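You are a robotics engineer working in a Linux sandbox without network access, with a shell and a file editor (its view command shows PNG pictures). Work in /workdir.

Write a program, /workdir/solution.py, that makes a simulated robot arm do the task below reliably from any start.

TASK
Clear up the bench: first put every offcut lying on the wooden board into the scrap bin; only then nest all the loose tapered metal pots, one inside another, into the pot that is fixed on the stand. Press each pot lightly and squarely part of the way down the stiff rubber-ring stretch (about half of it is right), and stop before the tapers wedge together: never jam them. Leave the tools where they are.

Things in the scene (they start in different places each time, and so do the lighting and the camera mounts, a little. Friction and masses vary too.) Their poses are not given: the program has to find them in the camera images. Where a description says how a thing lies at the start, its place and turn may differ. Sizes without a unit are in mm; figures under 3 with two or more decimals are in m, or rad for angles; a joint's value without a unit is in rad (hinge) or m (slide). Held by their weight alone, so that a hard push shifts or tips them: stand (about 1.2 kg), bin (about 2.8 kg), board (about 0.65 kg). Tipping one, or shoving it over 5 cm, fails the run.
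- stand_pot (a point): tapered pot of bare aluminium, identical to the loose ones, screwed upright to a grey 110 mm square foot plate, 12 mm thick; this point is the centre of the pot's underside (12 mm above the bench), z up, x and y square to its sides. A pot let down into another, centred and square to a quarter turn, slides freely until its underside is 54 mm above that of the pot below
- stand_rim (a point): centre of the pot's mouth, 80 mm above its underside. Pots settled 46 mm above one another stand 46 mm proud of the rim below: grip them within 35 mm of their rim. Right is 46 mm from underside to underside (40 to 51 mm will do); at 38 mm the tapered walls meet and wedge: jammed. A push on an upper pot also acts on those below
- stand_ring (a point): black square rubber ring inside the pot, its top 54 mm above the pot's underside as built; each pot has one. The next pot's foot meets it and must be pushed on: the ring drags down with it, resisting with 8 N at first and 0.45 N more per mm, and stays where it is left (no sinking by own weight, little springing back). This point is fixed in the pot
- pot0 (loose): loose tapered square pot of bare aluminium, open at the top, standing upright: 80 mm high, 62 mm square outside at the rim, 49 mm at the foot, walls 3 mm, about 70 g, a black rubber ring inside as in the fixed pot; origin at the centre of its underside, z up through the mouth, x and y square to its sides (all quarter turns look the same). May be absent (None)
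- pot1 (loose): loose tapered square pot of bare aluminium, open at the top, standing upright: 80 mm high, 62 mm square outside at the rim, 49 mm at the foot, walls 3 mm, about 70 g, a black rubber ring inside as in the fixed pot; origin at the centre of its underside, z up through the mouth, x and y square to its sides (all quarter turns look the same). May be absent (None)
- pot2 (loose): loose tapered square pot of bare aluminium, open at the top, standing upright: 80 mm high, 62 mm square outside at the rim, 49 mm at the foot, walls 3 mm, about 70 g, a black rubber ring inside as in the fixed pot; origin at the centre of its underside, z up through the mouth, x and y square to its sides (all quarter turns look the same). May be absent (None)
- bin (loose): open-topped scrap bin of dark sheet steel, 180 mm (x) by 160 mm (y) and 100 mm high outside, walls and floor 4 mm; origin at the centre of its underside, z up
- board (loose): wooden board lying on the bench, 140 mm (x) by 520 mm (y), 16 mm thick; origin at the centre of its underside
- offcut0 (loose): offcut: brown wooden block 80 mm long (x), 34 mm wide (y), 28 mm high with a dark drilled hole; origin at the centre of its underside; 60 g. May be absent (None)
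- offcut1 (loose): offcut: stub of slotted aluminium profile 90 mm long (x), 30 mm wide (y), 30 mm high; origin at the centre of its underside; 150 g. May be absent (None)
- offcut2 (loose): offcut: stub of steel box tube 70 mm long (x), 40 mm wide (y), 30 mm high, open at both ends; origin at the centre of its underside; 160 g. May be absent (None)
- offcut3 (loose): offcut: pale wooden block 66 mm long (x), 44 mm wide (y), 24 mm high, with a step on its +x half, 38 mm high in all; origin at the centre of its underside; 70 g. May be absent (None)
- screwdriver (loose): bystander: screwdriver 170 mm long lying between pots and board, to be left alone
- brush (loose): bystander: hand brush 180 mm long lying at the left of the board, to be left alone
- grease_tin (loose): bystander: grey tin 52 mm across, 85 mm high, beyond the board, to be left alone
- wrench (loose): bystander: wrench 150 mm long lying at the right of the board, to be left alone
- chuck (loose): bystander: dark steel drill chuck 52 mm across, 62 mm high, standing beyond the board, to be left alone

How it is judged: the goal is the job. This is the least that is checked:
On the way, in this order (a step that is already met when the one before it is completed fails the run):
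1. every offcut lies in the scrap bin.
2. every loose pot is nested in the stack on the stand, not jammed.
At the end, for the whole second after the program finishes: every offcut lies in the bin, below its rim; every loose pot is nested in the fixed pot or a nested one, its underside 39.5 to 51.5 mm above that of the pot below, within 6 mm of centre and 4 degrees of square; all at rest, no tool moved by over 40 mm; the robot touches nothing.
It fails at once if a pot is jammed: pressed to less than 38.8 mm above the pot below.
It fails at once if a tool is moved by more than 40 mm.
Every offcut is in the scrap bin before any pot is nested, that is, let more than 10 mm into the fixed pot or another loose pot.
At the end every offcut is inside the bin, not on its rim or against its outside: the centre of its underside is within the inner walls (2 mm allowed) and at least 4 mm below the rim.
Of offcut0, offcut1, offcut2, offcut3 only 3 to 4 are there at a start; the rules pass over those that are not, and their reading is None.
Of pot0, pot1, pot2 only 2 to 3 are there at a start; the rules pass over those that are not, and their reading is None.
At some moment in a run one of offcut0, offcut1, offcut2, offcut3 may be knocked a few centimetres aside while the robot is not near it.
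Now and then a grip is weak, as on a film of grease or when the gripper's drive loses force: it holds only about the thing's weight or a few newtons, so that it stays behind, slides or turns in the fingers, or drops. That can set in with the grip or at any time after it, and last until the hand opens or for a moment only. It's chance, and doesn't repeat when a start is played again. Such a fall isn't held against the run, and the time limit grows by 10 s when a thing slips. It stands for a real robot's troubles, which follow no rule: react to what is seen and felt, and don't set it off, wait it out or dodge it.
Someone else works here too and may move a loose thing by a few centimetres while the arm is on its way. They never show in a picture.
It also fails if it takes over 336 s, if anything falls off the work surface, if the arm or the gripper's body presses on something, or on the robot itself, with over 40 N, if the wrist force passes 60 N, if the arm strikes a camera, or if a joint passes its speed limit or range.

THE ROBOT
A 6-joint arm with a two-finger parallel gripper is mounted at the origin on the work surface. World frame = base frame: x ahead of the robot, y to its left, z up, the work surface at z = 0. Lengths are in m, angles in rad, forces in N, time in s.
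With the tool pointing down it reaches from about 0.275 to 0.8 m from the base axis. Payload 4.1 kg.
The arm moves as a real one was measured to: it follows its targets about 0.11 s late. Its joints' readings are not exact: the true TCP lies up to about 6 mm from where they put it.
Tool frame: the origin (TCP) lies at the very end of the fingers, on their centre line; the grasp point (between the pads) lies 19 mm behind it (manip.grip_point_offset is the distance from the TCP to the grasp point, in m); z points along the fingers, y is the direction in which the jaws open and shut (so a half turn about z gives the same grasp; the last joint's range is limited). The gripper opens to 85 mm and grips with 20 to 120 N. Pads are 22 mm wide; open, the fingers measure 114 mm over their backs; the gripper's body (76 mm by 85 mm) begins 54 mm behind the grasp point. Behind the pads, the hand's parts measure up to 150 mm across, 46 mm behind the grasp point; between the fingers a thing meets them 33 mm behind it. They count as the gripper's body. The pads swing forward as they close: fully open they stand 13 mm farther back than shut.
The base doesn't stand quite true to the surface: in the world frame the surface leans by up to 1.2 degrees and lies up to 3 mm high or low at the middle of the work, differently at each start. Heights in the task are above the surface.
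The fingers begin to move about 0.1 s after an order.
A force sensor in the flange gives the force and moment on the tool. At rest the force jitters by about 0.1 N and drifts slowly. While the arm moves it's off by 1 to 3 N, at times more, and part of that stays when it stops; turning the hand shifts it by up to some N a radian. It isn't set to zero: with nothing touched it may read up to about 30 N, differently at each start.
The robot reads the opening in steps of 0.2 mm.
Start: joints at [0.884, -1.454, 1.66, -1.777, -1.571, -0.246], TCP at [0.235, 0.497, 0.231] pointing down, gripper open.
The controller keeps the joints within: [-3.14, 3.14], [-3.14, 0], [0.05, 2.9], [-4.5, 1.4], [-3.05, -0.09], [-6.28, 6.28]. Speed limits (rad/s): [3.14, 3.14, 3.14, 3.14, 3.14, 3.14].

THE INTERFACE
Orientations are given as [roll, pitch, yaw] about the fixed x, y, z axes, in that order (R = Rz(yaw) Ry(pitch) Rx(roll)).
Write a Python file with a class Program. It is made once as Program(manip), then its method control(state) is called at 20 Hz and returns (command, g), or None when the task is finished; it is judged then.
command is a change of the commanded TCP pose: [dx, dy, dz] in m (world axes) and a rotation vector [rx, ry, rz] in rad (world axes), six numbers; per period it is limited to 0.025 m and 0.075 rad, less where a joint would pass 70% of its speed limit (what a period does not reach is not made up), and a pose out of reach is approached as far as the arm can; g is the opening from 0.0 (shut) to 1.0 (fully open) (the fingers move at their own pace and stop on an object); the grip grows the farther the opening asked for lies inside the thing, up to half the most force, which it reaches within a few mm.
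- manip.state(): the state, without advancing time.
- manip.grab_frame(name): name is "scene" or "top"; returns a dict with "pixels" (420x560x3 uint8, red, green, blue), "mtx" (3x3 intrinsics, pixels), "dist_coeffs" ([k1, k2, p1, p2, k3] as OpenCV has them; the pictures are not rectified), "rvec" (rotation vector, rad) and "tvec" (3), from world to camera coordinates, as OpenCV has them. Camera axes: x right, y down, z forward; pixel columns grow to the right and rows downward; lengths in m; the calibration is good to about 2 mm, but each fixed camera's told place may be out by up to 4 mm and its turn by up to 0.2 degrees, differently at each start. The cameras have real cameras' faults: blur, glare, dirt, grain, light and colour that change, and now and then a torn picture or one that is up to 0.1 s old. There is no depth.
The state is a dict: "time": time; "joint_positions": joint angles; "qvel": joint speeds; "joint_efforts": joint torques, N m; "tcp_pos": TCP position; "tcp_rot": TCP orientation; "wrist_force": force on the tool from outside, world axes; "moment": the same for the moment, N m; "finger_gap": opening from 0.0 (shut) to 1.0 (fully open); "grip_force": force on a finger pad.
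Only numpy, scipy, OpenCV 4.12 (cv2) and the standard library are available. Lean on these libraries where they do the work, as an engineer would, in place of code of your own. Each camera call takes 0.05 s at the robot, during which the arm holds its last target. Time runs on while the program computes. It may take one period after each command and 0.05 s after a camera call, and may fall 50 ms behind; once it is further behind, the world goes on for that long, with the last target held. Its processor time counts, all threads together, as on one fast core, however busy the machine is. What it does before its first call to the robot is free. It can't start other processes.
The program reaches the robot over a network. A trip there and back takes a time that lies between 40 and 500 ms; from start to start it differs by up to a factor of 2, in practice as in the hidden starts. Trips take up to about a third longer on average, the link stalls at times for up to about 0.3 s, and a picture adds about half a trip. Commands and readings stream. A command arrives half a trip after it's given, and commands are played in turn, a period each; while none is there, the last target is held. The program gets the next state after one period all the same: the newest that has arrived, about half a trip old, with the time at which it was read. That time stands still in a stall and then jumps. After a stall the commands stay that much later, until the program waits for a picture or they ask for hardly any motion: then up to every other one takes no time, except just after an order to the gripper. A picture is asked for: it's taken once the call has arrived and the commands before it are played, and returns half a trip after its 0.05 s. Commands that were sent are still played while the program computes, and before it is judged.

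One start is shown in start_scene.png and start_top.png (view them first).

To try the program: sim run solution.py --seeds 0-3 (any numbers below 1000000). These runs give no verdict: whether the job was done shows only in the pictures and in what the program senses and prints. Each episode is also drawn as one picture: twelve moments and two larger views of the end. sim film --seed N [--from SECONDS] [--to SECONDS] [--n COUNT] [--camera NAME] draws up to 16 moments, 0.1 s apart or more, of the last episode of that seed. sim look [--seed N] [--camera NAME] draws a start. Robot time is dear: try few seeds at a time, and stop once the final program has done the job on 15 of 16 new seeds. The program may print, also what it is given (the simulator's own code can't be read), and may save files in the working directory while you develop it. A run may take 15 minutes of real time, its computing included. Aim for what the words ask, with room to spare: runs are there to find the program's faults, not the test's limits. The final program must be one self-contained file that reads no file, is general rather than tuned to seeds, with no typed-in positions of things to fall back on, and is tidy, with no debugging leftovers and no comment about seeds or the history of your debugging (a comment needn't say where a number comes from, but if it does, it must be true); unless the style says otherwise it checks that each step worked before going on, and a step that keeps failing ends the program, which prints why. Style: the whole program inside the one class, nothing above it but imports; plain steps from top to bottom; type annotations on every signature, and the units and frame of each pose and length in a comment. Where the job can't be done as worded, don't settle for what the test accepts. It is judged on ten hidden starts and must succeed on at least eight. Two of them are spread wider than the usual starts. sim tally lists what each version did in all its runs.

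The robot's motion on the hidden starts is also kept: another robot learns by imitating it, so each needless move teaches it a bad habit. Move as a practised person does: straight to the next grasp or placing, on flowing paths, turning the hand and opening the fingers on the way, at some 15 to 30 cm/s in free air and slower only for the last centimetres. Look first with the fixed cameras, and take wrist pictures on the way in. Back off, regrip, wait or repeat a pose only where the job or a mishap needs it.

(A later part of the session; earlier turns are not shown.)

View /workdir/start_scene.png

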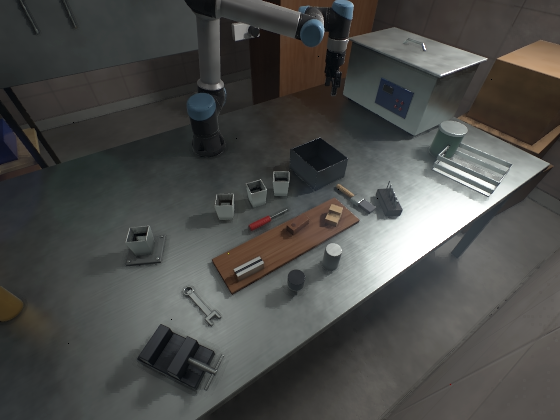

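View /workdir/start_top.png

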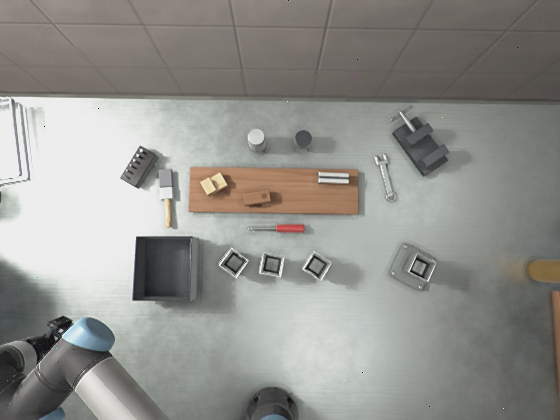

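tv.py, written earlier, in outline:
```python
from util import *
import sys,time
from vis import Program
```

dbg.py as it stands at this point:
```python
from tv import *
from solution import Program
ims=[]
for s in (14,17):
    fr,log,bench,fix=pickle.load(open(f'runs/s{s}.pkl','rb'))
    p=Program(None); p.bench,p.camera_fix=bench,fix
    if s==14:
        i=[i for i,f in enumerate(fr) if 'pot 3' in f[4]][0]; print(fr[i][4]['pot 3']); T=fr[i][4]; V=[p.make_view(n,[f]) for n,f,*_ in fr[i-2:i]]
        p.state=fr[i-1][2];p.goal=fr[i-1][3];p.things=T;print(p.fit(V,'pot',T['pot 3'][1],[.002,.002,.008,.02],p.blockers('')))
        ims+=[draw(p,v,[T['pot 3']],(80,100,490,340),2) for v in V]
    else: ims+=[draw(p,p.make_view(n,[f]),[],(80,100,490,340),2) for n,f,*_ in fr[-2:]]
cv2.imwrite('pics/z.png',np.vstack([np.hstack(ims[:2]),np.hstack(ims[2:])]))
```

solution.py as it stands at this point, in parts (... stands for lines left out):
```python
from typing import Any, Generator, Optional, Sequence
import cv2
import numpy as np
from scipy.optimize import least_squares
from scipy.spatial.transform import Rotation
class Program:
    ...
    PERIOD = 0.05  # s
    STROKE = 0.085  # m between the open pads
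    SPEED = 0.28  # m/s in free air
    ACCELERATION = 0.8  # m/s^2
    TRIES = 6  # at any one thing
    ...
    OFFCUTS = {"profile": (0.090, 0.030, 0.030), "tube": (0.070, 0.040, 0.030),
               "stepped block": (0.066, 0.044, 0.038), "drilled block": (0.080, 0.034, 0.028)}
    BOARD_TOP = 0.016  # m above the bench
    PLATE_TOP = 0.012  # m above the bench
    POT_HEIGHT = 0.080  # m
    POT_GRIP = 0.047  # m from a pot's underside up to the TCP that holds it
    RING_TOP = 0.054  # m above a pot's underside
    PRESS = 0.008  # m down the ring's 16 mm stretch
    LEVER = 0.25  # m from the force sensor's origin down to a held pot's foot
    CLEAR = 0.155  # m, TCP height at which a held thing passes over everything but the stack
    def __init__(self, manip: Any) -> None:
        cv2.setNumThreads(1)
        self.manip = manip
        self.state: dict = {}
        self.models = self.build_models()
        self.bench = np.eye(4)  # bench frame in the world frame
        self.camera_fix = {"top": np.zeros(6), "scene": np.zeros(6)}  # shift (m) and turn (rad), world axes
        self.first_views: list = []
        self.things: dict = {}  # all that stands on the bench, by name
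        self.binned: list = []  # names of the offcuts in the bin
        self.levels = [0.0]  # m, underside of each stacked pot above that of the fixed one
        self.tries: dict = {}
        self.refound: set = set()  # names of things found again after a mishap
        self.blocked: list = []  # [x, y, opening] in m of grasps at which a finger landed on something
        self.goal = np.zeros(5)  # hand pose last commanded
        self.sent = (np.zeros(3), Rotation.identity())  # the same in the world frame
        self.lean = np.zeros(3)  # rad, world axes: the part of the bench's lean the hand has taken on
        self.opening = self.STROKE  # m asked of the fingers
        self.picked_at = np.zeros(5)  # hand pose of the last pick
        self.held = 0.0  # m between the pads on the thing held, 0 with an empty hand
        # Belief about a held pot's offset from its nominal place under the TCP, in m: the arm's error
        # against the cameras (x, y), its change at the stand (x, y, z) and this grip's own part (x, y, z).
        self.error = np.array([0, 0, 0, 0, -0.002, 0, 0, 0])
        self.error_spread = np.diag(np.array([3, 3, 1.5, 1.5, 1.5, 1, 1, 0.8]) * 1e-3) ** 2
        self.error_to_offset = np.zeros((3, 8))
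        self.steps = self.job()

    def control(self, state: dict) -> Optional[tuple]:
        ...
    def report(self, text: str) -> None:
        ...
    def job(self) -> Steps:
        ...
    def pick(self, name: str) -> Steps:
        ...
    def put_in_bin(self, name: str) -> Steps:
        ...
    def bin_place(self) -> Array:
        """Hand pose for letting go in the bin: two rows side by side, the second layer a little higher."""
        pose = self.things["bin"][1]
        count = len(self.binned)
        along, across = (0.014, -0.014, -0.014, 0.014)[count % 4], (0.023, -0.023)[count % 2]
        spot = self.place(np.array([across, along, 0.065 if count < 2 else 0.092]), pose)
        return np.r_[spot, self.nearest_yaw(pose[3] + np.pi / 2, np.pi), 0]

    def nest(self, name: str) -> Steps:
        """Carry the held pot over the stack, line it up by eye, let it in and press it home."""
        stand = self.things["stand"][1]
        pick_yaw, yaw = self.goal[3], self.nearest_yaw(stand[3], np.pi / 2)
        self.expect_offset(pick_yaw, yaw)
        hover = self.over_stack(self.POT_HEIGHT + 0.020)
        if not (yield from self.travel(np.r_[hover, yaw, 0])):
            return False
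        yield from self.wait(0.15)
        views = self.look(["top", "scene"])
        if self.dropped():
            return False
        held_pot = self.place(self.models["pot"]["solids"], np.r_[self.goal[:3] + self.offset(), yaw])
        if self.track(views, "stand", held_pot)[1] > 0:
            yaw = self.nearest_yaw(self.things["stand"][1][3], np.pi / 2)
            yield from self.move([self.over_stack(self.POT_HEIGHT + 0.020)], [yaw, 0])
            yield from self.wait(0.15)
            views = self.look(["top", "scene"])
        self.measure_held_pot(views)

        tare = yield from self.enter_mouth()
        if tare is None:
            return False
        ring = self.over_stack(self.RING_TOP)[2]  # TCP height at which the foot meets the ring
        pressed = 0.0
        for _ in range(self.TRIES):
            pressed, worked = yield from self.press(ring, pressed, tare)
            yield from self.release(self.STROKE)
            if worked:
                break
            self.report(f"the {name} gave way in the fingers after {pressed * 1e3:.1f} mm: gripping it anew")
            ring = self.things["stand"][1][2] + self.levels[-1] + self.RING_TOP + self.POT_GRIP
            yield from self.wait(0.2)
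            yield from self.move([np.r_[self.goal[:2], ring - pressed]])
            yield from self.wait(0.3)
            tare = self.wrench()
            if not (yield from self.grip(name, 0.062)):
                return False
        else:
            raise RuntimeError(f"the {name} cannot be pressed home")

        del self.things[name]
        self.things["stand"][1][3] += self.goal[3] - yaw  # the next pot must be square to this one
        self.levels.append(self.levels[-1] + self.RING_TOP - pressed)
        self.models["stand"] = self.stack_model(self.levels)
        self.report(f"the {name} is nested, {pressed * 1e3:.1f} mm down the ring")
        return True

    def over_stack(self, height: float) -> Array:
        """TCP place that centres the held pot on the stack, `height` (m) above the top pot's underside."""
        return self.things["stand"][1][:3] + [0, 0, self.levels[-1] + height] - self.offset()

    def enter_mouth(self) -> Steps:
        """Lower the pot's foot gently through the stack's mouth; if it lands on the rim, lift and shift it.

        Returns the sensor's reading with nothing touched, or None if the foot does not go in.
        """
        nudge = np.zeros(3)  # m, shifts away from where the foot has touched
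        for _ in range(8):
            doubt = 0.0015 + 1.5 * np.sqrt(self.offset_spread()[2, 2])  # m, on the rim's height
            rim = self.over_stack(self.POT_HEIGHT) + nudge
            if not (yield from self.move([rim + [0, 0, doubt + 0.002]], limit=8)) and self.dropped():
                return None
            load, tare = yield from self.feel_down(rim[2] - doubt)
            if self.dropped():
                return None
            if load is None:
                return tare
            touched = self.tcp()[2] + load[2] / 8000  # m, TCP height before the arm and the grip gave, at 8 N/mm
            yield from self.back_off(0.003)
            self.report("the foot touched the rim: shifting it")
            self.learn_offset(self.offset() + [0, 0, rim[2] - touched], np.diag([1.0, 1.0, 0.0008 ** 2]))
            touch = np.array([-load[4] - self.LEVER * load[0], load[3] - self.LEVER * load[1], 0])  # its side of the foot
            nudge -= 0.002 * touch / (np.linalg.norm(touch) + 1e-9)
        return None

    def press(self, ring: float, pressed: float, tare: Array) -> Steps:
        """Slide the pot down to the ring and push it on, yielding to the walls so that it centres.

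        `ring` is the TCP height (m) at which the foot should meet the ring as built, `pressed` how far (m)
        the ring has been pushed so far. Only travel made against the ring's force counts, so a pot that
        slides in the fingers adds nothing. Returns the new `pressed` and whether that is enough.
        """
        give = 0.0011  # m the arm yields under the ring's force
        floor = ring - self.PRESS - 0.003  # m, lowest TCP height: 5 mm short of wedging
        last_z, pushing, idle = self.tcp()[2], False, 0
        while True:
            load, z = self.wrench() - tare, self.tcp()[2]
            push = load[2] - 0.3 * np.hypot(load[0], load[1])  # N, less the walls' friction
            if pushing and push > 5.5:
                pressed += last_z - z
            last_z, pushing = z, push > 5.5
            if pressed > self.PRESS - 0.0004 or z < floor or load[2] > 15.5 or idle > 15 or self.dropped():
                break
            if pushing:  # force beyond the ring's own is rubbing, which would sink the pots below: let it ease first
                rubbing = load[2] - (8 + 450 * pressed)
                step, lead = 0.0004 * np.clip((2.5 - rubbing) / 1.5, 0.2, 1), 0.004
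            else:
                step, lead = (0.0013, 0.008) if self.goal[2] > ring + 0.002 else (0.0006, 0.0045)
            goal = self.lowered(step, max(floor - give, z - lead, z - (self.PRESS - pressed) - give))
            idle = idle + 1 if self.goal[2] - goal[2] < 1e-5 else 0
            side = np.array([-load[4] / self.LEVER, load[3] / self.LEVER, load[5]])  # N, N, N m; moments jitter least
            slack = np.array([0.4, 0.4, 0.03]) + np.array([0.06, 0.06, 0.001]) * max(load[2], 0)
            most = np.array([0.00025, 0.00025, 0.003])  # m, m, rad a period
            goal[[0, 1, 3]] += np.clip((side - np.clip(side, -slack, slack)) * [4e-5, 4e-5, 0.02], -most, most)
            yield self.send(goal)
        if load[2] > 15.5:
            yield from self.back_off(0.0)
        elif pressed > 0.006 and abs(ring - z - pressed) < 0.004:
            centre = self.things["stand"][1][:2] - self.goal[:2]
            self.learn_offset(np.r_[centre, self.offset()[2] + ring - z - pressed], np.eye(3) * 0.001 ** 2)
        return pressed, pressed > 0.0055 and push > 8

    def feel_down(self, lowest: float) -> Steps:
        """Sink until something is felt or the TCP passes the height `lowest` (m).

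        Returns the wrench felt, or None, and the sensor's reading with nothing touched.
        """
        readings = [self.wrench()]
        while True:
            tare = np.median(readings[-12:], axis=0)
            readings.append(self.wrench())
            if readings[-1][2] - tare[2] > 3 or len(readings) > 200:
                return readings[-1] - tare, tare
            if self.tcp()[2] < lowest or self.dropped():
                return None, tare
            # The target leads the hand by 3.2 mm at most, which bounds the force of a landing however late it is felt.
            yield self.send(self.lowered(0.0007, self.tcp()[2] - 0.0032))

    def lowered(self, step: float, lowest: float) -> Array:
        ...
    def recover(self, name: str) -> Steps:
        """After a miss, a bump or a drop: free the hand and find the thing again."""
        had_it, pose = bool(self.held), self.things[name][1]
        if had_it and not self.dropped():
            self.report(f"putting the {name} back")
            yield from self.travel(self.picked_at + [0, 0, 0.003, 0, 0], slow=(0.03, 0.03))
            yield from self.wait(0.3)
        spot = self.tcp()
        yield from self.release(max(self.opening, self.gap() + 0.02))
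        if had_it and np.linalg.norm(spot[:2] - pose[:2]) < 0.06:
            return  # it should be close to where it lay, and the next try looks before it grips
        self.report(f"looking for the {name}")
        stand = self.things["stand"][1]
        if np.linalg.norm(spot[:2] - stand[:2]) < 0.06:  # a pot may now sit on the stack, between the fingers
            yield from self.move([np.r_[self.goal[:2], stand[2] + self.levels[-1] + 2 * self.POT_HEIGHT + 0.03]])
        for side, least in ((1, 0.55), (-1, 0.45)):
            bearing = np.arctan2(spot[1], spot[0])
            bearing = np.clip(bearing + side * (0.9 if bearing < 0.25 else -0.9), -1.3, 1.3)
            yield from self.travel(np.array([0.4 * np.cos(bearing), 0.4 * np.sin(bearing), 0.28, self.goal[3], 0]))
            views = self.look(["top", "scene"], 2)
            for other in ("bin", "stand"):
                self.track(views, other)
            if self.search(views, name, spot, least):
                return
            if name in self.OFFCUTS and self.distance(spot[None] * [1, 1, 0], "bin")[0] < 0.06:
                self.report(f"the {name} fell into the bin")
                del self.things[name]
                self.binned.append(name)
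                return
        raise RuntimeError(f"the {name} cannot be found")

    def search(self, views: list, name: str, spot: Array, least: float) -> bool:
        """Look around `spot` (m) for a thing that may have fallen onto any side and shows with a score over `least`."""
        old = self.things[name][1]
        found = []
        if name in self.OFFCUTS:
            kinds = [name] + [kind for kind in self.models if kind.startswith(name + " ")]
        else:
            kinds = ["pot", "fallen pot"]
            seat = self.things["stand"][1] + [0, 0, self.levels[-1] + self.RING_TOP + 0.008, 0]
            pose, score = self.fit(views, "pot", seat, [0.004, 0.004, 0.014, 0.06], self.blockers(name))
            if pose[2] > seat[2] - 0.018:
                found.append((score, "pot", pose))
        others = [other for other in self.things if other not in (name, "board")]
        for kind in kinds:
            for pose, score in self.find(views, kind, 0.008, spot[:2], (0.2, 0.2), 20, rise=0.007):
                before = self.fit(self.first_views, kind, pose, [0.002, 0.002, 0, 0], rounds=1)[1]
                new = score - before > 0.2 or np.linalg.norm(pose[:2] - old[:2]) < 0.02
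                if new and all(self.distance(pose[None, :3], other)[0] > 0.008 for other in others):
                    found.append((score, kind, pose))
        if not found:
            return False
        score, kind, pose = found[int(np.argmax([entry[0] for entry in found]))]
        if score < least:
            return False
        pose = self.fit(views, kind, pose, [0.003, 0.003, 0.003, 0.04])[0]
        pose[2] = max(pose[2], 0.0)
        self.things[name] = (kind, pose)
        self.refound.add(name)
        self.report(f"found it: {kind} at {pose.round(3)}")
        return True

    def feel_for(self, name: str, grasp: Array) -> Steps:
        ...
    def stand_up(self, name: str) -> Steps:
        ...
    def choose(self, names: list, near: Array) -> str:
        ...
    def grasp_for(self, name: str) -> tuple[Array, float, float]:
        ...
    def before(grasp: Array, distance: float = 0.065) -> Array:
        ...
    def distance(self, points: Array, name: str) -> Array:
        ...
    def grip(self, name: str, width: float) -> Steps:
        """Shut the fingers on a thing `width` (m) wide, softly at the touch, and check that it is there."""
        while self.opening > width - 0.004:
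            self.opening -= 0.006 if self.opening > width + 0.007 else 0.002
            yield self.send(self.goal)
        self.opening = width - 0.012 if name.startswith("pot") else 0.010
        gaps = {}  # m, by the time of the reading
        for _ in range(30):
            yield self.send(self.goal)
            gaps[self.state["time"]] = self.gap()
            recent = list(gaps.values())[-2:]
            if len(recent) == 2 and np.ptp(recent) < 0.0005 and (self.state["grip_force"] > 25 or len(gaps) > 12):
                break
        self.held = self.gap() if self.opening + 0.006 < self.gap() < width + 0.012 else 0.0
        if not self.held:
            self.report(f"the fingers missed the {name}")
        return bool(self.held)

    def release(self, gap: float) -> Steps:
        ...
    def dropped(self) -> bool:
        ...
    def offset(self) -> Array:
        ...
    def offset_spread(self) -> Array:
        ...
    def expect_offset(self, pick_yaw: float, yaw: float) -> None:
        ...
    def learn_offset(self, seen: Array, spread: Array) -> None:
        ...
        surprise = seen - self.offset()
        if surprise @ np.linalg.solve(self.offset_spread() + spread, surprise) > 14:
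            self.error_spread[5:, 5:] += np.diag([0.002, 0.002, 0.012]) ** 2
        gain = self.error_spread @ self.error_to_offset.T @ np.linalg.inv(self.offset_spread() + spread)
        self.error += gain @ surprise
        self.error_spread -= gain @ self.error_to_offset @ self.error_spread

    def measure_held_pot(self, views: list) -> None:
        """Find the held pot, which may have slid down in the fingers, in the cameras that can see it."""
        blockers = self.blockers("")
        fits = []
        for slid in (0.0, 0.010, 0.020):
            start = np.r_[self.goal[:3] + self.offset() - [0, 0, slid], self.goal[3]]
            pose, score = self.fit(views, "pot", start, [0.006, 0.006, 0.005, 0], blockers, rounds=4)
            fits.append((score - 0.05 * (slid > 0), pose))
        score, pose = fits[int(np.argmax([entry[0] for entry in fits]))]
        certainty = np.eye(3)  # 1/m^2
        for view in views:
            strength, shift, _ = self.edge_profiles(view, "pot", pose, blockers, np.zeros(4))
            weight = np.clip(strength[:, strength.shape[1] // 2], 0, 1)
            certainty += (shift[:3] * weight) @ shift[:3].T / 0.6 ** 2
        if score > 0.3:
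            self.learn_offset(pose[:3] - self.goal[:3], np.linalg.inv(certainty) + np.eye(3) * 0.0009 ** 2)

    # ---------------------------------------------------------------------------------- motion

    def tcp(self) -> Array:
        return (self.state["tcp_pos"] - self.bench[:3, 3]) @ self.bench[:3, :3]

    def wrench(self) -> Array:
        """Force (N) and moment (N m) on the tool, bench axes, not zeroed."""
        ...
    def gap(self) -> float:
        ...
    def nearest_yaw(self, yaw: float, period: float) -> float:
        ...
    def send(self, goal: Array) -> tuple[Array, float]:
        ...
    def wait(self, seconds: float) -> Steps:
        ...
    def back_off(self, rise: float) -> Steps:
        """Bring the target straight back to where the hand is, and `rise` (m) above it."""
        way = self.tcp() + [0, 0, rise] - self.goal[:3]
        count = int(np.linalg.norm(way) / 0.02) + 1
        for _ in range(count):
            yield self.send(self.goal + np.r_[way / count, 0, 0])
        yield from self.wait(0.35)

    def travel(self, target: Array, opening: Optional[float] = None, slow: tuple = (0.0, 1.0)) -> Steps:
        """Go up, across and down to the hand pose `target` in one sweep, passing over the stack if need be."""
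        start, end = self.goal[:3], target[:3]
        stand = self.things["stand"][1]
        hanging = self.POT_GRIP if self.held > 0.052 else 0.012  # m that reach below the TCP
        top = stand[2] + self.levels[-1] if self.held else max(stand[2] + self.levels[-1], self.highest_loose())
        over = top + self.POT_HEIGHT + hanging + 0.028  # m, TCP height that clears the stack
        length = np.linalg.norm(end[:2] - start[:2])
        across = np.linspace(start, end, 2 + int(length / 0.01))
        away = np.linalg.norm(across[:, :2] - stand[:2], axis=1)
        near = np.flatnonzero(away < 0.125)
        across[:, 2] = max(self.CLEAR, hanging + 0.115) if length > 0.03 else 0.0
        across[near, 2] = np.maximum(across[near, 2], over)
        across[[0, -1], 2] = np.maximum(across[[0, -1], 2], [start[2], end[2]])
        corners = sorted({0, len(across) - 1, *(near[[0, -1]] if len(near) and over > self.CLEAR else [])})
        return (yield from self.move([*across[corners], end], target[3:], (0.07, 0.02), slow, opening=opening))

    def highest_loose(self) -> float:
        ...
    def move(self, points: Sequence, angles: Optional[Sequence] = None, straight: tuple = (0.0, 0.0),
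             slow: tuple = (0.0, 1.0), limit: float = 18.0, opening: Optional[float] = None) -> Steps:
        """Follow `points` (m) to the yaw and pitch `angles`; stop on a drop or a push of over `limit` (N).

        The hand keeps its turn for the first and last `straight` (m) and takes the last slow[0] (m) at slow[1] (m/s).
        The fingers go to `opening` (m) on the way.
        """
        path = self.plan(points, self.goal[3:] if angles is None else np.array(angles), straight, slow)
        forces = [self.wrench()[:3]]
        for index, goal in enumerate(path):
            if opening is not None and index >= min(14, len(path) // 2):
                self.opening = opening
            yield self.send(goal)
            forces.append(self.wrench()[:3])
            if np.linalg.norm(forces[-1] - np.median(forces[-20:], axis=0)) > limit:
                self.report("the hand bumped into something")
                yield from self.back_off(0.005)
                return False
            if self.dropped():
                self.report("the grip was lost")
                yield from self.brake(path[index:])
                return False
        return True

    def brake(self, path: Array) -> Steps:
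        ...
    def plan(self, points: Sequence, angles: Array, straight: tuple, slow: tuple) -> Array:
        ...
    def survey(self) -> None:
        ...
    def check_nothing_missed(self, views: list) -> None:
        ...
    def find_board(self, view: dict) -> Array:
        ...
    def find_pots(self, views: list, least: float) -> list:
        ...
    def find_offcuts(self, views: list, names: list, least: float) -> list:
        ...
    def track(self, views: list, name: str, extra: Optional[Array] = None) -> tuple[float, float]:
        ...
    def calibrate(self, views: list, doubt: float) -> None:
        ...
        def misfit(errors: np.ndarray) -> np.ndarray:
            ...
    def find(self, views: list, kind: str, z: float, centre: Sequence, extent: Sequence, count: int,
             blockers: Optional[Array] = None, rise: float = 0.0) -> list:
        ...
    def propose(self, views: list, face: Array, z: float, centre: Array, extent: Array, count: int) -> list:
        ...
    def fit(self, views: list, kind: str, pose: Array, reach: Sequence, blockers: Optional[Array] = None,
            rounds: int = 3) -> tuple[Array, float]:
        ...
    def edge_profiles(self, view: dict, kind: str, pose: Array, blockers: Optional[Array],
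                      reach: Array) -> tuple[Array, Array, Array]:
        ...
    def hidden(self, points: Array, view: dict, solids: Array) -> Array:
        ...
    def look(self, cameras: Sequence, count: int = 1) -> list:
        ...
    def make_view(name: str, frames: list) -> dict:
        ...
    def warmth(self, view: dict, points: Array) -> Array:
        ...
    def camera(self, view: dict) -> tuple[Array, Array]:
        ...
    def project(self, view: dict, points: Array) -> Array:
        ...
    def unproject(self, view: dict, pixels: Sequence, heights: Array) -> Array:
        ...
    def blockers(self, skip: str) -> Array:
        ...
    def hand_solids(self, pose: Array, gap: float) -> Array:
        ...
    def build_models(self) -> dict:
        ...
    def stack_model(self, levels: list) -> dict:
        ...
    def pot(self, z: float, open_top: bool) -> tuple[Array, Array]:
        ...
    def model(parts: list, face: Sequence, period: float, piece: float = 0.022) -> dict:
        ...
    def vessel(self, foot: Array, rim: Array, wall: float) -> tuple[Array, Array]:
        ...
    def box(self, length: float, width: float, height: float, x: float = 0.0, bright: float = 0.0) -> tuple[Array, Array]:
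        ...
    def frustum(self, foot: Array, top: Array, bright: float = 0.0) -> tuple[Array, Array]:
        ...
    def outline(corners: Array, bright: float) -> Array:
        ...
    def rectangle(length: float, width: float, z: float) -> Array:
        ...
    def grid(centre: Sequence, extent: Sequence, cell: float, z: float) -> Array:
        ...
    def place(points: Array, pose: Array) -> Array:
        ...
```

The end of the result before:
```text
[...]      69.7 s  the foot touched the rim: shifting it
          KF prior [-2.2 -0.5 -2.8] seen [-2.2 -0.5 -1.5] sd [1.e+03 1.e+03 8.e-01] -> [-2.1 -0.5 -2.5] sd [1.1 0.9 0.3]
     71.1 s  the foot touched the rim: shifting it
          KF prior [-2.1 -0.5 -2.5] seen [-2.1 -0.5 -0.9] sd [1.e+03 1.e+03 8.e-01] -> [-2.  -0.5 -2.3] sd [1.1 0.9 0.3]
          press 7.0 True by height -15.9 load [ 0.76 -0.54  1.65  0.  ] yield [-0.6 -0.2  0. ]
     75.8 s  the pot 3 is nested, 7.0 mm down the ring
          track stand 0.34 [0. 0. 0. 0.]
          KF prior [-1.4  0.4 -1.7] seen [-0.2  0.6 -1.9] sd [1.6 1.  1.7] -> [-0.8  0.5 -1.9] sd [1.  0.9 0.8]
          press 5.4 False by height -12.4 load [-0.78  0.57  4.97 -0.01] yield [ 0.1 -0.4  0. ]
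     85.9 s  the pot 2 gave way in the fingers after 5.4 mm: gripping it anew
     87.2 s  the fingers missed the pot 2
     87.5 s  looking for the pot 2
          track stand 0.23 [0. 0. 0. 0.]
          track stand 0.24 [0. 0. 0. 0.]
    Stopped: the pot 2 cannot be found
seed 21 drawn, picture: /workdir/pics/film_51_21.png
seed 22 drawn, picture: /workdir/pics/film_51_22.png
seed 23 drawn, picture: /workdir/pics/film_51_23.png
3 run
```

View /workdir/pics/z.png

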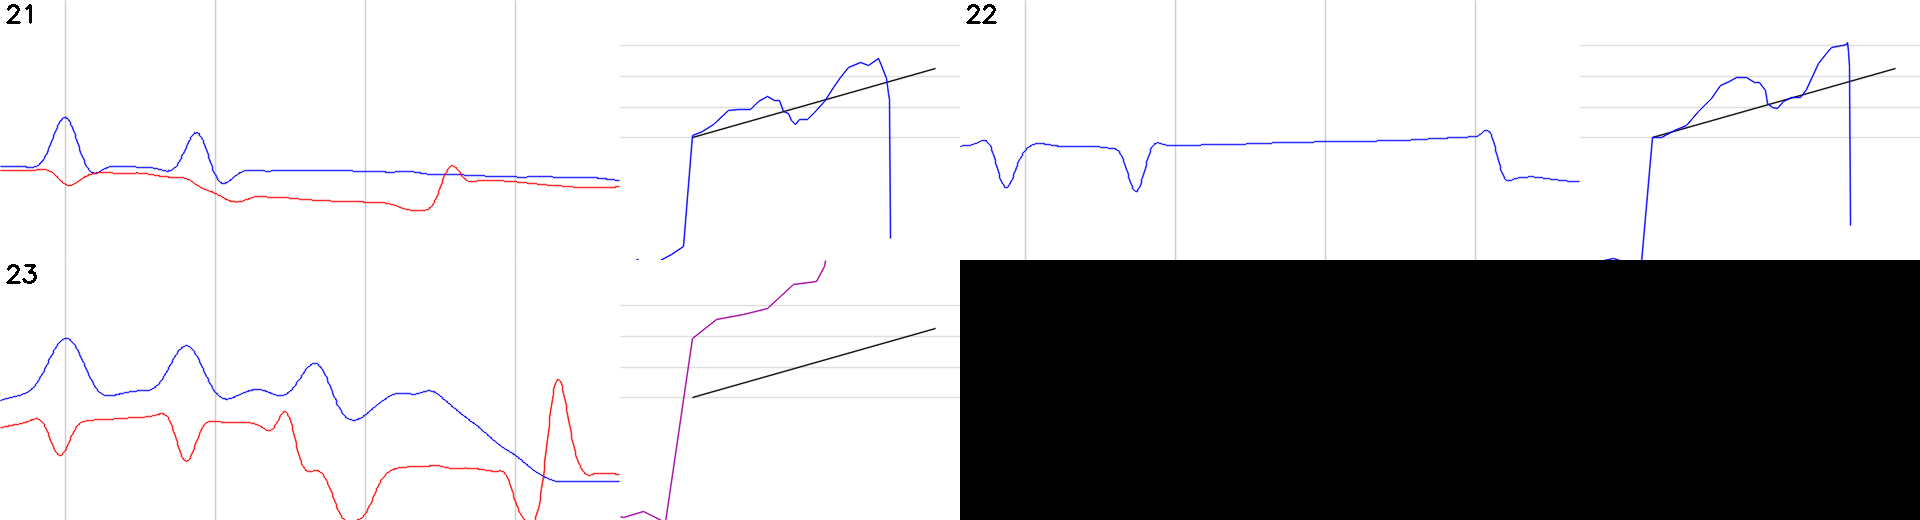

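```bash
cd /workdir; cat > h2.py <<'E'
from tv import *
from solution import Program
ims=[]
for s in sys.argv[1:]:
    fr,log,bench,fix=pickle.load(open(f'runs/s{s}.pkl','rb'))
    p=Program(None); p.bench,p.camera_fix=bench,fix; row=[]
    for i,(n,f,st,goal,T) in enumerate(fr):
        if 'stand' not in T: continue
        near=np.hypot(*(goal[:2]-T['stand'][1][:2]))<.02 and i<len(fr)-2
        aside=abs(goal[2]-.28)<1e-3 and fr[i-1][0]==n and st['time']>70 and i<len(fr)-2
        if near or aside:
            v=p.make_view(n,[f]); c=np.round(p.project(v,T['stand'][1][:3]+[0,0,.11])).astype(int)
            im=cv2.resize(cv2.getRectSubPix(f['pixels'],(81,81),tuple(map(float,c)))[...,::-1],None,fx=4,fy=4,interpolation=cv2.INTER_CUBIC)
            p.state=st;p.goal=goal;p.things={}
            if n=='top' and near:
              for so in p.blockers(''): cv2.polylines(im,[cv2.convexHull(((p.project(v,so)-c+40.5)*4).astype(np.int32))],True,(0,255,0))
            cv2.putText(im,'%s %.0f'%(s,st['time']),(5,22),0,.7,(0,0,255),2); ims.append(im)
while len(ims)%6: ims.append(ims[0]*0)
cv2.imwrite('pics/z.png',np.vstack([np.hstack(ims[i:i+6]) for i in range(0,len(ims),6)]))
E
python3 h2.py 21 22 23
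```

View /workdir/pics/z.png

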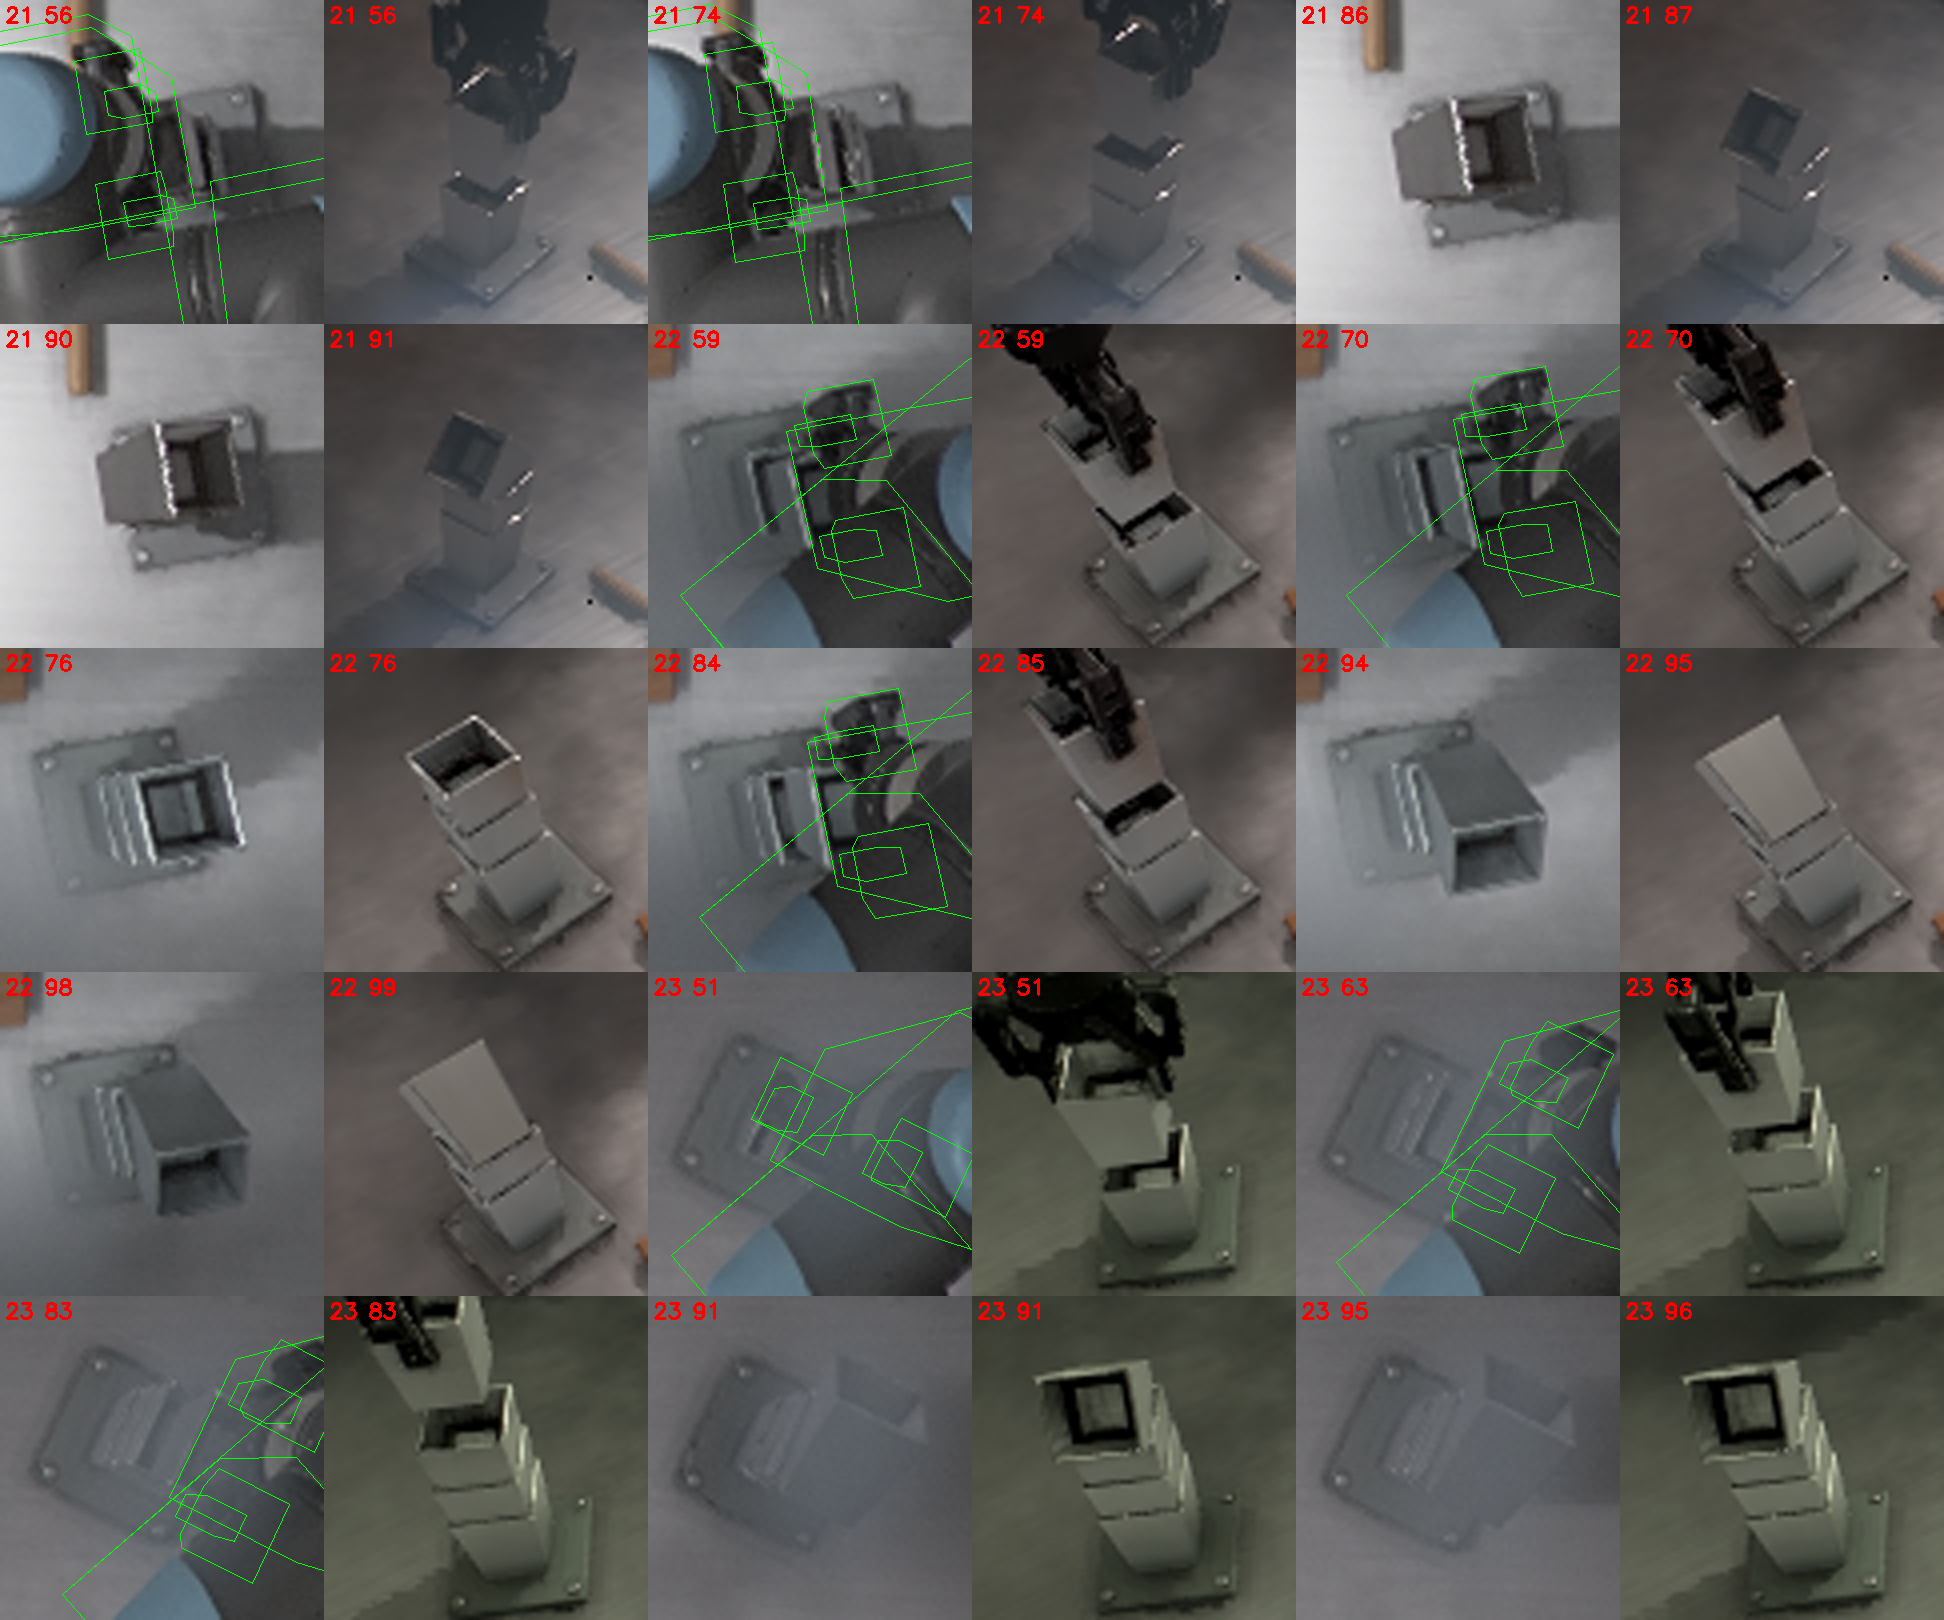

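```bash
cd /workdir; python3 - <<'E'
s=open('solution.py').read()
def rep(a,b):
    global s
    assert s.count(a)==1,(s.count(a),a); s=s.replace(a,b)
a=s.index('    def nest(self'); b=s.index("    def over_stack")
s=s[:a]+'''    def nest(self, name: str) -> Steps:
        """Let the held pot into the stack, unless it has dropped in already, and press it home."""
        stand = self.things["stand"][1]
        seat = stand[2] + self.levels[-1] + self.RING_TOP + self.POT_GRIP  # m, TCP height for gripping a pot on the ring
        if np.linalg.norm(self.goal[:2] - stand[:2]) < 0.02:
            ring, tare = seat, self.tare
        else:
            sighting = yield from self.line_up()
            tare = None if sighting is None else (yield from self.enter_mouth(sighting))
            if tare is None:
                return False
            ring = self.over_stack(self.RING_TOP)[2]  # m, TCP height at which the foot meets the ring

        yaw, pressed = self.goal[3], 0.0
        for _ in range(self.TRIES):
            pressed, outcome = yield from self.press(ring, pressed, tare)
            if outcome == "caught":
                self.report(f"the {name} caught above the ring")
                return False
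            yield from self.release(self.STROKE)
            if outcome == "home":
                break
            self.report(f"the {name} went only {pressed * 1e3:.1f} mm down the ring: gripping it anew")
            yield from self.move([np.r_[self.goal[:2], seat - pressed]])
            yield from self.wait(0.3)
            if not (yield from self.grip(name, 0.062)):
                return False
            ring, tare = seat, self.tare
        else:
            raise RuntimeError(f"the {name} cannot be pressed home")

        del self.things[name]
        self.things["stand"][1][3] += self.goal[3] - yaw  # the next pot must be square to this one
        self.levels.append(self.levels[-1] + self.RING_TOP - pressed)
        self.models["stand"] = self.stack_model(self.levels)
        self.report(f"the {name} is nested, {pressed * 1e3:.1f} mm down the ring")
        return True

    def line_up(self) -> Steps:
        """Carry the held pot to just above the stack and look at the two together.

        Returns the sighting of the pot, or None if it is lost on the way.
        """
        for _ in range(3):
            yaw = self.nearest_yaw(self.things["stand"][1][3], np.pi / 2)
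            self.expect_offset(self.picked_at[3], yaw)
            if not (yield from self.travel(np.r_[self.over_stack(self.POT_HEIGHT + 0.020), yaw, 0])):
                return None
            yield from self.wait(0.2)
            views = self.look(["scene"])  # the arm hides the pot from the top camera
            if self.dropped():
                return None
            held_pot = self.place(self.models["pot"]["solids"], np.r_[self.goal[:3] + self.offset(), yaw])
            if self.track(views, "stand", held_pot)[1] == 0:
                return self.sight_held_pot(views[0])
        return None

'''+s[b:]
a=s.index('    def enter_mouth(self'); b=s.index("    def press(")
s=s[:a]+'''    def enter_mouth(self, sighting: tuple) -> Steps:
        """Lower the pot's foot gently through the stack's mouth; if it lands on the rim, lift and shift it.

        One camera cannot tell a pot that hangs lower from one that is nearer. A touch on the rim gives the height,
        and with it the `sighting` gives the place.
        Returns the sensor's reading with nothing touched, or None if the foot does not go in.
        """
        belief = (self.error.copy(), self.error_spread.copy())
        self.learn_offset(*sighting)
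        nudge = np.zeros(3)  # m, shifts away from where the foot has touched
        for _ in range(4):
            doubt = 0.002 + 1.5 * np.sqrt(self.offset_spread()[2, 2])  # m, on the rim's height
            rim = self.over_stack(self.POT_HEIGHT) + nudge
            yield from self.move([rim + [0, 0, doubt + 0.002]], limit=8)
            load, tare = yield from self.feel_down(rim[2] - doubt)
            if self.dropped():
                return None
            if load is None:
                return tare
            touched = self.tcp()[2] + load[2] / 8000  # m, TCP height before the arm and the grip gave, at 8 N/mm
            yield from self.back_off(0.003)
            self.report("the foot touched the rim: shifting it")
            felt = self.offset() + [0, 0, rim[2] - touched]
            self.error, self.error_spread = belief[0].copy(), belief[1].copy()
            self.learn_offset(felt, np.diag([1.0, 1.0, 0.0008 ** 2]))
            self.learn_offset(*sighting)
            side = np.array([-load[4] - self.LEVER * load[0], load[3] - self.LEVER * load[1], 0])  # of the foot, that touched
            nudge -= 0.002 * side / (np.linalg.norm(side) + 1e-9)
        return None

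'''+s[b:]
rep('''slides in the fingers adds nothing. Returns the new `pressed` and whether that is enough.''','''slides in the fingers adds nothing. Returns the new `pressed` and the outcome: "home", "short",
        or "caught" if the pot met something well above the ring.''')
rep('''            if pushing and push > 5.5:
''','''            if push > 5.5 and z > ring + 0.007:
                yield from self.back_off(0.003)
                return pressed, "caught"
            if pushing and push > 5.5:
''')
rep("(0.0013, 0.008)","(0.0012, 0.0065)")
rep('''        elif pressed > 0.006 and abs(ring - z - pressed) < 0.004:
            centre = self.things["stand"][1][:2] - self.goal[:2]
            self.learn_offset(np.r_[centre, self.offset()[2] + ring - z - pressed], np.eye(3) * 0.001 ** 2)
        return pressed, pressed > 0.0055 and push > 8
''','''        elif pressed > 0.006 and abs(ring - self.over_stack(self.RING_TOP)[2]) < 1e-6:  # still in the grip it came in
            self.learn_offset(self.over_stack(self.RING_TOP - pressed) + self.offset() - np.r_[self.goal[:2], z],
                              np.eye(3) * 0.001 ** 2)
        return pressed, "home" if pressed > 0.0055 and push > 8 else "short"
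''')
rep("3.2 mm at most","2.7 mm at most"); rep("self.tcp()[2] - 0.0032","self.tcp()[2] - 0.0027")
a=s.index('    def measure_held_pot(self'); b=s.index("    # ---------------------------------------------------------------------------------- motion")
s=s[:a]+'''    def sight_held_pot(self, view: dict) -> tuple[Array, Array]:
        """The offset (m) at which the held pot, which may have slid down, shows, and its covariance (m^2)."""
        blockers = self.blockers("")
        fits = []
        for slid in (0.0, 0.010, 0.020):
            start = np.r_[self.goal[:3] + self.offset() - [0, 0, slid], self.goal[3]]
            pose, score = self.fit([view], "pot", start, [0.007, 0.007, 0, 0], blockers, rounds=4)
            fits.append((score - 0.08 * (slid > 0), pose))
        score, pose = fits[int(np.argmax([entry[0] for entry in fits]))]
        ray = self.camera(view)[1] - pose[:3] - [0, 0, self.POT_HEIGHT / 2]  # m; the place along it stays unknown
        across = 0.0011 if score > 0.3 else 0.1  # m
        return pose[:3] - self.goal[:3], np.eye(3) * across ** 2 + np.outer(ray, ray)

'''+s[b:]
rep('''        while self.opening > width - 0.004:
''','''        self.tare = self.wrench()
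        while self.opening > width - 0.004:
''')
rep('''        self.held = 0.0  # m between''','''        self.tare = np.zeros(6)  # the sensor's reading just before the last grip
        self.held = 0.0  # m between''')
rep('''            yield from self.travel(self.picked_at + [0, 0, 0.003, 0, 0], slow=(0.03, 0.03))
            yield from self.wait(0.3)
''','''            yield from self.travel(self.picked_at + [0, 0, 0.028, 0, 0])
            yield from self.feel_down(self.picked_at[2] + 0.002)
            yield from self.back_off(0.0)
''')
rep(", opening: Optional[float] = None, slow: tuple = (0.0, 1.0))",", opening: Optional[float] = None)")
rep("target[3:], (0.07, 0.02), slow, opening=opening))","target[3:], straight=(0.07, 0.02), opening=opening))")
rep('''            seat = self.things["stand"][1] + [0, 0, self.levels[-1] + self.RING_TOP + 0.008, 0]
            pose, score = self.fit(views, "pot", seat, [0.004, 0.004, 0.014, 0.06], self.blockers(name))
            if pose[2] > seat[2] - 0.018:
                found.append((score, "pot", pose))
''','''            seat = self.things["stand"][1] + [0, 0, self.levels[-1] + self.RING_TOP, 0]
            found.append((self.fit(views, "pot", seat, [0.002, 0.002, 0.006, 0.04], self.blockers(name))[1], "pot", seat))
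''')
rep('''        pose = self.fit(views, kind, pose, [0.003, 0.003, 0.003, 0.04])[0]
        pose[2] = max(pose[2], 0.0)
''','''        if pose[2] < self.RING_TOP:
            pose = self.fit(views, kind, pose, [0.003, 0.003, 0.003, 0.04])[0]
            pose[2] = max(pose[2], 0.0)
''')
rep("{pose.round(3)}\")","x {pose[0]:.3f}, y {pose[1]:.3f}, z {pose[2]:.3f}\")")
open('solution.py','w').write(s)
E
cat > tk.py <<'E'
from tv import *
from solution import Program
np.set_printoptions(precision=1,suppress=True); E=[]
for s in list(range(3,24)):
    fr,log,bench,fix=pickle.load(open(f'runs/s{s}.pkl','rb'))
    p=Program(None); p.bench,p.camera_fix=bench,fix
    T_=np.array([l[0]['time'] for l in log]);G=np.array([l[1] for l in log]);O=np.array([l[2] for l in log])
    Z=np.array([((l[0]['tcp_pos']-bench[:3,3])@bench[:3,:3]) for l in log]); F=np.array([l[0]['wrist_force'][2] for l in log])
    st0=fr[2][4]['stand'][1]; k=0
    for i,(n,f,st,goal,T) in enumerate(fr[:-2]):
        if n=='scene' and 'stand' in T and np.hypot(*(goal[:2]-st0[:2]))<.02:
            k+=1
            if (s in(18,19,20) ) or (s>20 and k>1): break
            j=np.searchsorted(T_,st['time']); a=j-1-np.argmax(O[:j][::-1]>.06); b=j+np.argmax(O[j:]>.08)
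            p.things={'bin':T['bin'],'stand':('stand',st0)}; p.state=st;p.goal=goal; p.models['stand']=p.stack_model(p.levels)
            p.expect_offset(G[a+1,3],goal[3]); pr=p.offset(); p.learn_offset(*p.sight_held_pot(p.make_view(n,[f])))
            zf=Z[j:b,2]; ff=F[j:b]-np.median(F[j:j+15]); c=np.flatnonzero((ff>5.5)&(zf<zf.min()+.012))[0]
            truth=np.r_[st0[:2]-G[b-1,:2],st0[2]+p.levels[-1]+.054-zf[c]]
            e=p.place((p.offset()-truth),np.r_[0,0,0,-goal[3]])*1e3; E.append(np.r_[e,k,st0[1]>0])
            print(s,k,'L' if st0[1]>0 else 'R','truth',(truth+[0,0,.047])*1e3,'err(pot axes)',e)
            p.learn_offset(truth,np.eye(3)*1e-6); p.levels.append(p.levels[-1]+.054-(zf[c]-zf[-1]))
E=np.array(E)
for nm,m in(('first',E[:,3]==1),('later',E[:,3]>1),('L',E[:,4]==1),('R',E[:,4]==0)): print(nm,np.sqrt((E[m,:3]**2).mean(0)),np.abs(E[m,:3]).max(0),E[m,2].mean().round(1))
E
python3 tk.py
```

```text
3 1 L truth [-1.1 -0.6 -1.6] err(pot axes) [-0.4 -0.6 -1.2]
3 2 L truth [-2.4  1.  -1.8] err(pot axes) [-2.6 -2.  -1.6]
4 1 R truth [-3.3  1.2 -2.2] err(pot axes) [-0.3  0.5  1.2]
4 2 R truth [-3.5  2.7 -3.1] err(pot axes) [-0.4 -0.6  1.3]
5 1 R truth [-3.3 -0.6 -2.4] err(pot axes) [-0.7 -2.3  0.5]
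5 2 R truth [-3.3 -1.2 -2.5] err(pot axes) [-0.5 -1.4 -0.3]
5 3 R truth [-2.8 -0.5 -2.2] err(pot axes) [-1.1 -1.1 -1.2]
6 1 R truth [-2.4 -1.  -3.1] err(pot axes) [-0.1 -1.   1.5]
6 2 R truth [-2.2 -4.1 -3.1] err(pot axes) [0.4 0.3 0.4]
6 3 R truth [-1.7  1.3 -3.2] err(pot axes) [-0.3  0.4  0.3]
7 1 L truth [ 0.2  0.2 -2.4] err(pot axes) [-0.8  0.8 -1.1]
7 2 L truth [ 1.1 -0.7 -5.5] err(pot axes) [-0.2  0.4  1.1]
8 1 R truth [ 1.9 -1.9 -1.9] err(pot axes) [-1.1  1.2  0.1]
8 2 R truth [ 2.1 -2.  -1.4] err(pot axes) [-0.9  0.9 -0.4]
8 3 R truth [ 2.1 -1.4 -1.5] err(pot axes) [-0.3  0.3 -0.2]
9 1 L truth [-0.6 -1.2 -3.4] err(pot axes) [0.3 0.2 0.6]
9 2 L truth [ 1.9 -1.  -1.3] err(pot axes) [ 0.7  1.5 -2.1]
9 3 L truth [ 1.5 -1.2 -1. ] err(pot axes) [ 0.4  0.8 -1.7]
10 1 R truth [-4.6 -2.6 -2.6] err(pot axes) [-1.   0.1  1.3]
10 2 R truth [-2.5 -0.4 -3.4] err(pot axes) [ 0.3 -1.1  1.3]
11 1 R truth [-1.8 -1.  -0.7] err(pot axes) [-0.8  0.1 -1.3]
11 2 R truth [-0.5 -1.8  0.2] err(pot axes) [-0. -0. -2.]
11 3 R truth [ 0.  -1.8  1.1] err(pot axes) [ 0.   0.  -2.6]
12 1 L truth [ 0.4  0.1 -2.1] err(pot axes) [-1.   0.9  0.4]
12 2 L truth [ 2.1  0.  -2.2] err(pot axes) [-0.6  1.1 -0.1]
13 1 L truth [ 2.4  1.6 -4.6] err(pot axes) [ 1.7 -0.3  1.9]
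13 2 L truth [ 1.4  0.2 -7.4] err(pot axes) [1.7 0.8 3.1]
13 3 L truth [ 2.1  0.3 -8.1] err(pot axes) [-0.  -0.2  2.5]
14 1 L truth [-2.6  2.5 -1.2] err(pot axes) [-0.4 -0.4  0.2]
14 2 L truth [-1.1  3.1 -1.3] err(pot axes) [ 0.1 -0.2 -0. ]
15 1 R truth [-1.4  0.8 -1.6] err(pot axes) [-0.3  1.1 -0.6]
15 2 R truth [-1.3 -0.7 -1.5] err(pot axes) [-0.3  0.5 -0.9]
16 1 L truth [-1.2 -0.1 -1.9] err(pot axes) [-0.   0.4  0.3]
16 2 L truth [-1.7  1.3 -2.5] err(pot axes) [-1.1  0.1  1.2]
16 3 L truth [-0.7 -0.1 -0.5] err(pot axes) [ 1.1  0.7 -1.4]
17 1 R truth [-4.5  0.7 -1.3] err(pot axes) [-0.6  1.1  0.1]
17 2 R truth [-4.9 -0.4 -1.1] err(pot axes) [-0.1  0.5 -0.2]
17 3 R truth [-4.  -0.5 -0.5] err(pot axes) [ 0.2 -0.1 -1.1]
21 1 L truth [ 0.5  0.3 -1.8] err(pot axes) [-1.3 -1.2 -0.7]
22 1 R truth [-4.8 -3.2 -2.1] err(pot axes) [-0.  -1.7  0.4]
23 1 R truth [-1.  -0.3  0.9] err(pot axes) [ 0.  -0.5 -2.6]
first [0.8 1.  1.1] [1.7 2.3 2.6] 0.1
later [0.8 0.8 1.4] [2.6 2.  3.1] -0.2
L [1.1 0.9 1.4] [2.6 2.  3.1] 0.1
R [0.5 0.9 1.2] [1.1 2.3 2.6] -0.2
```

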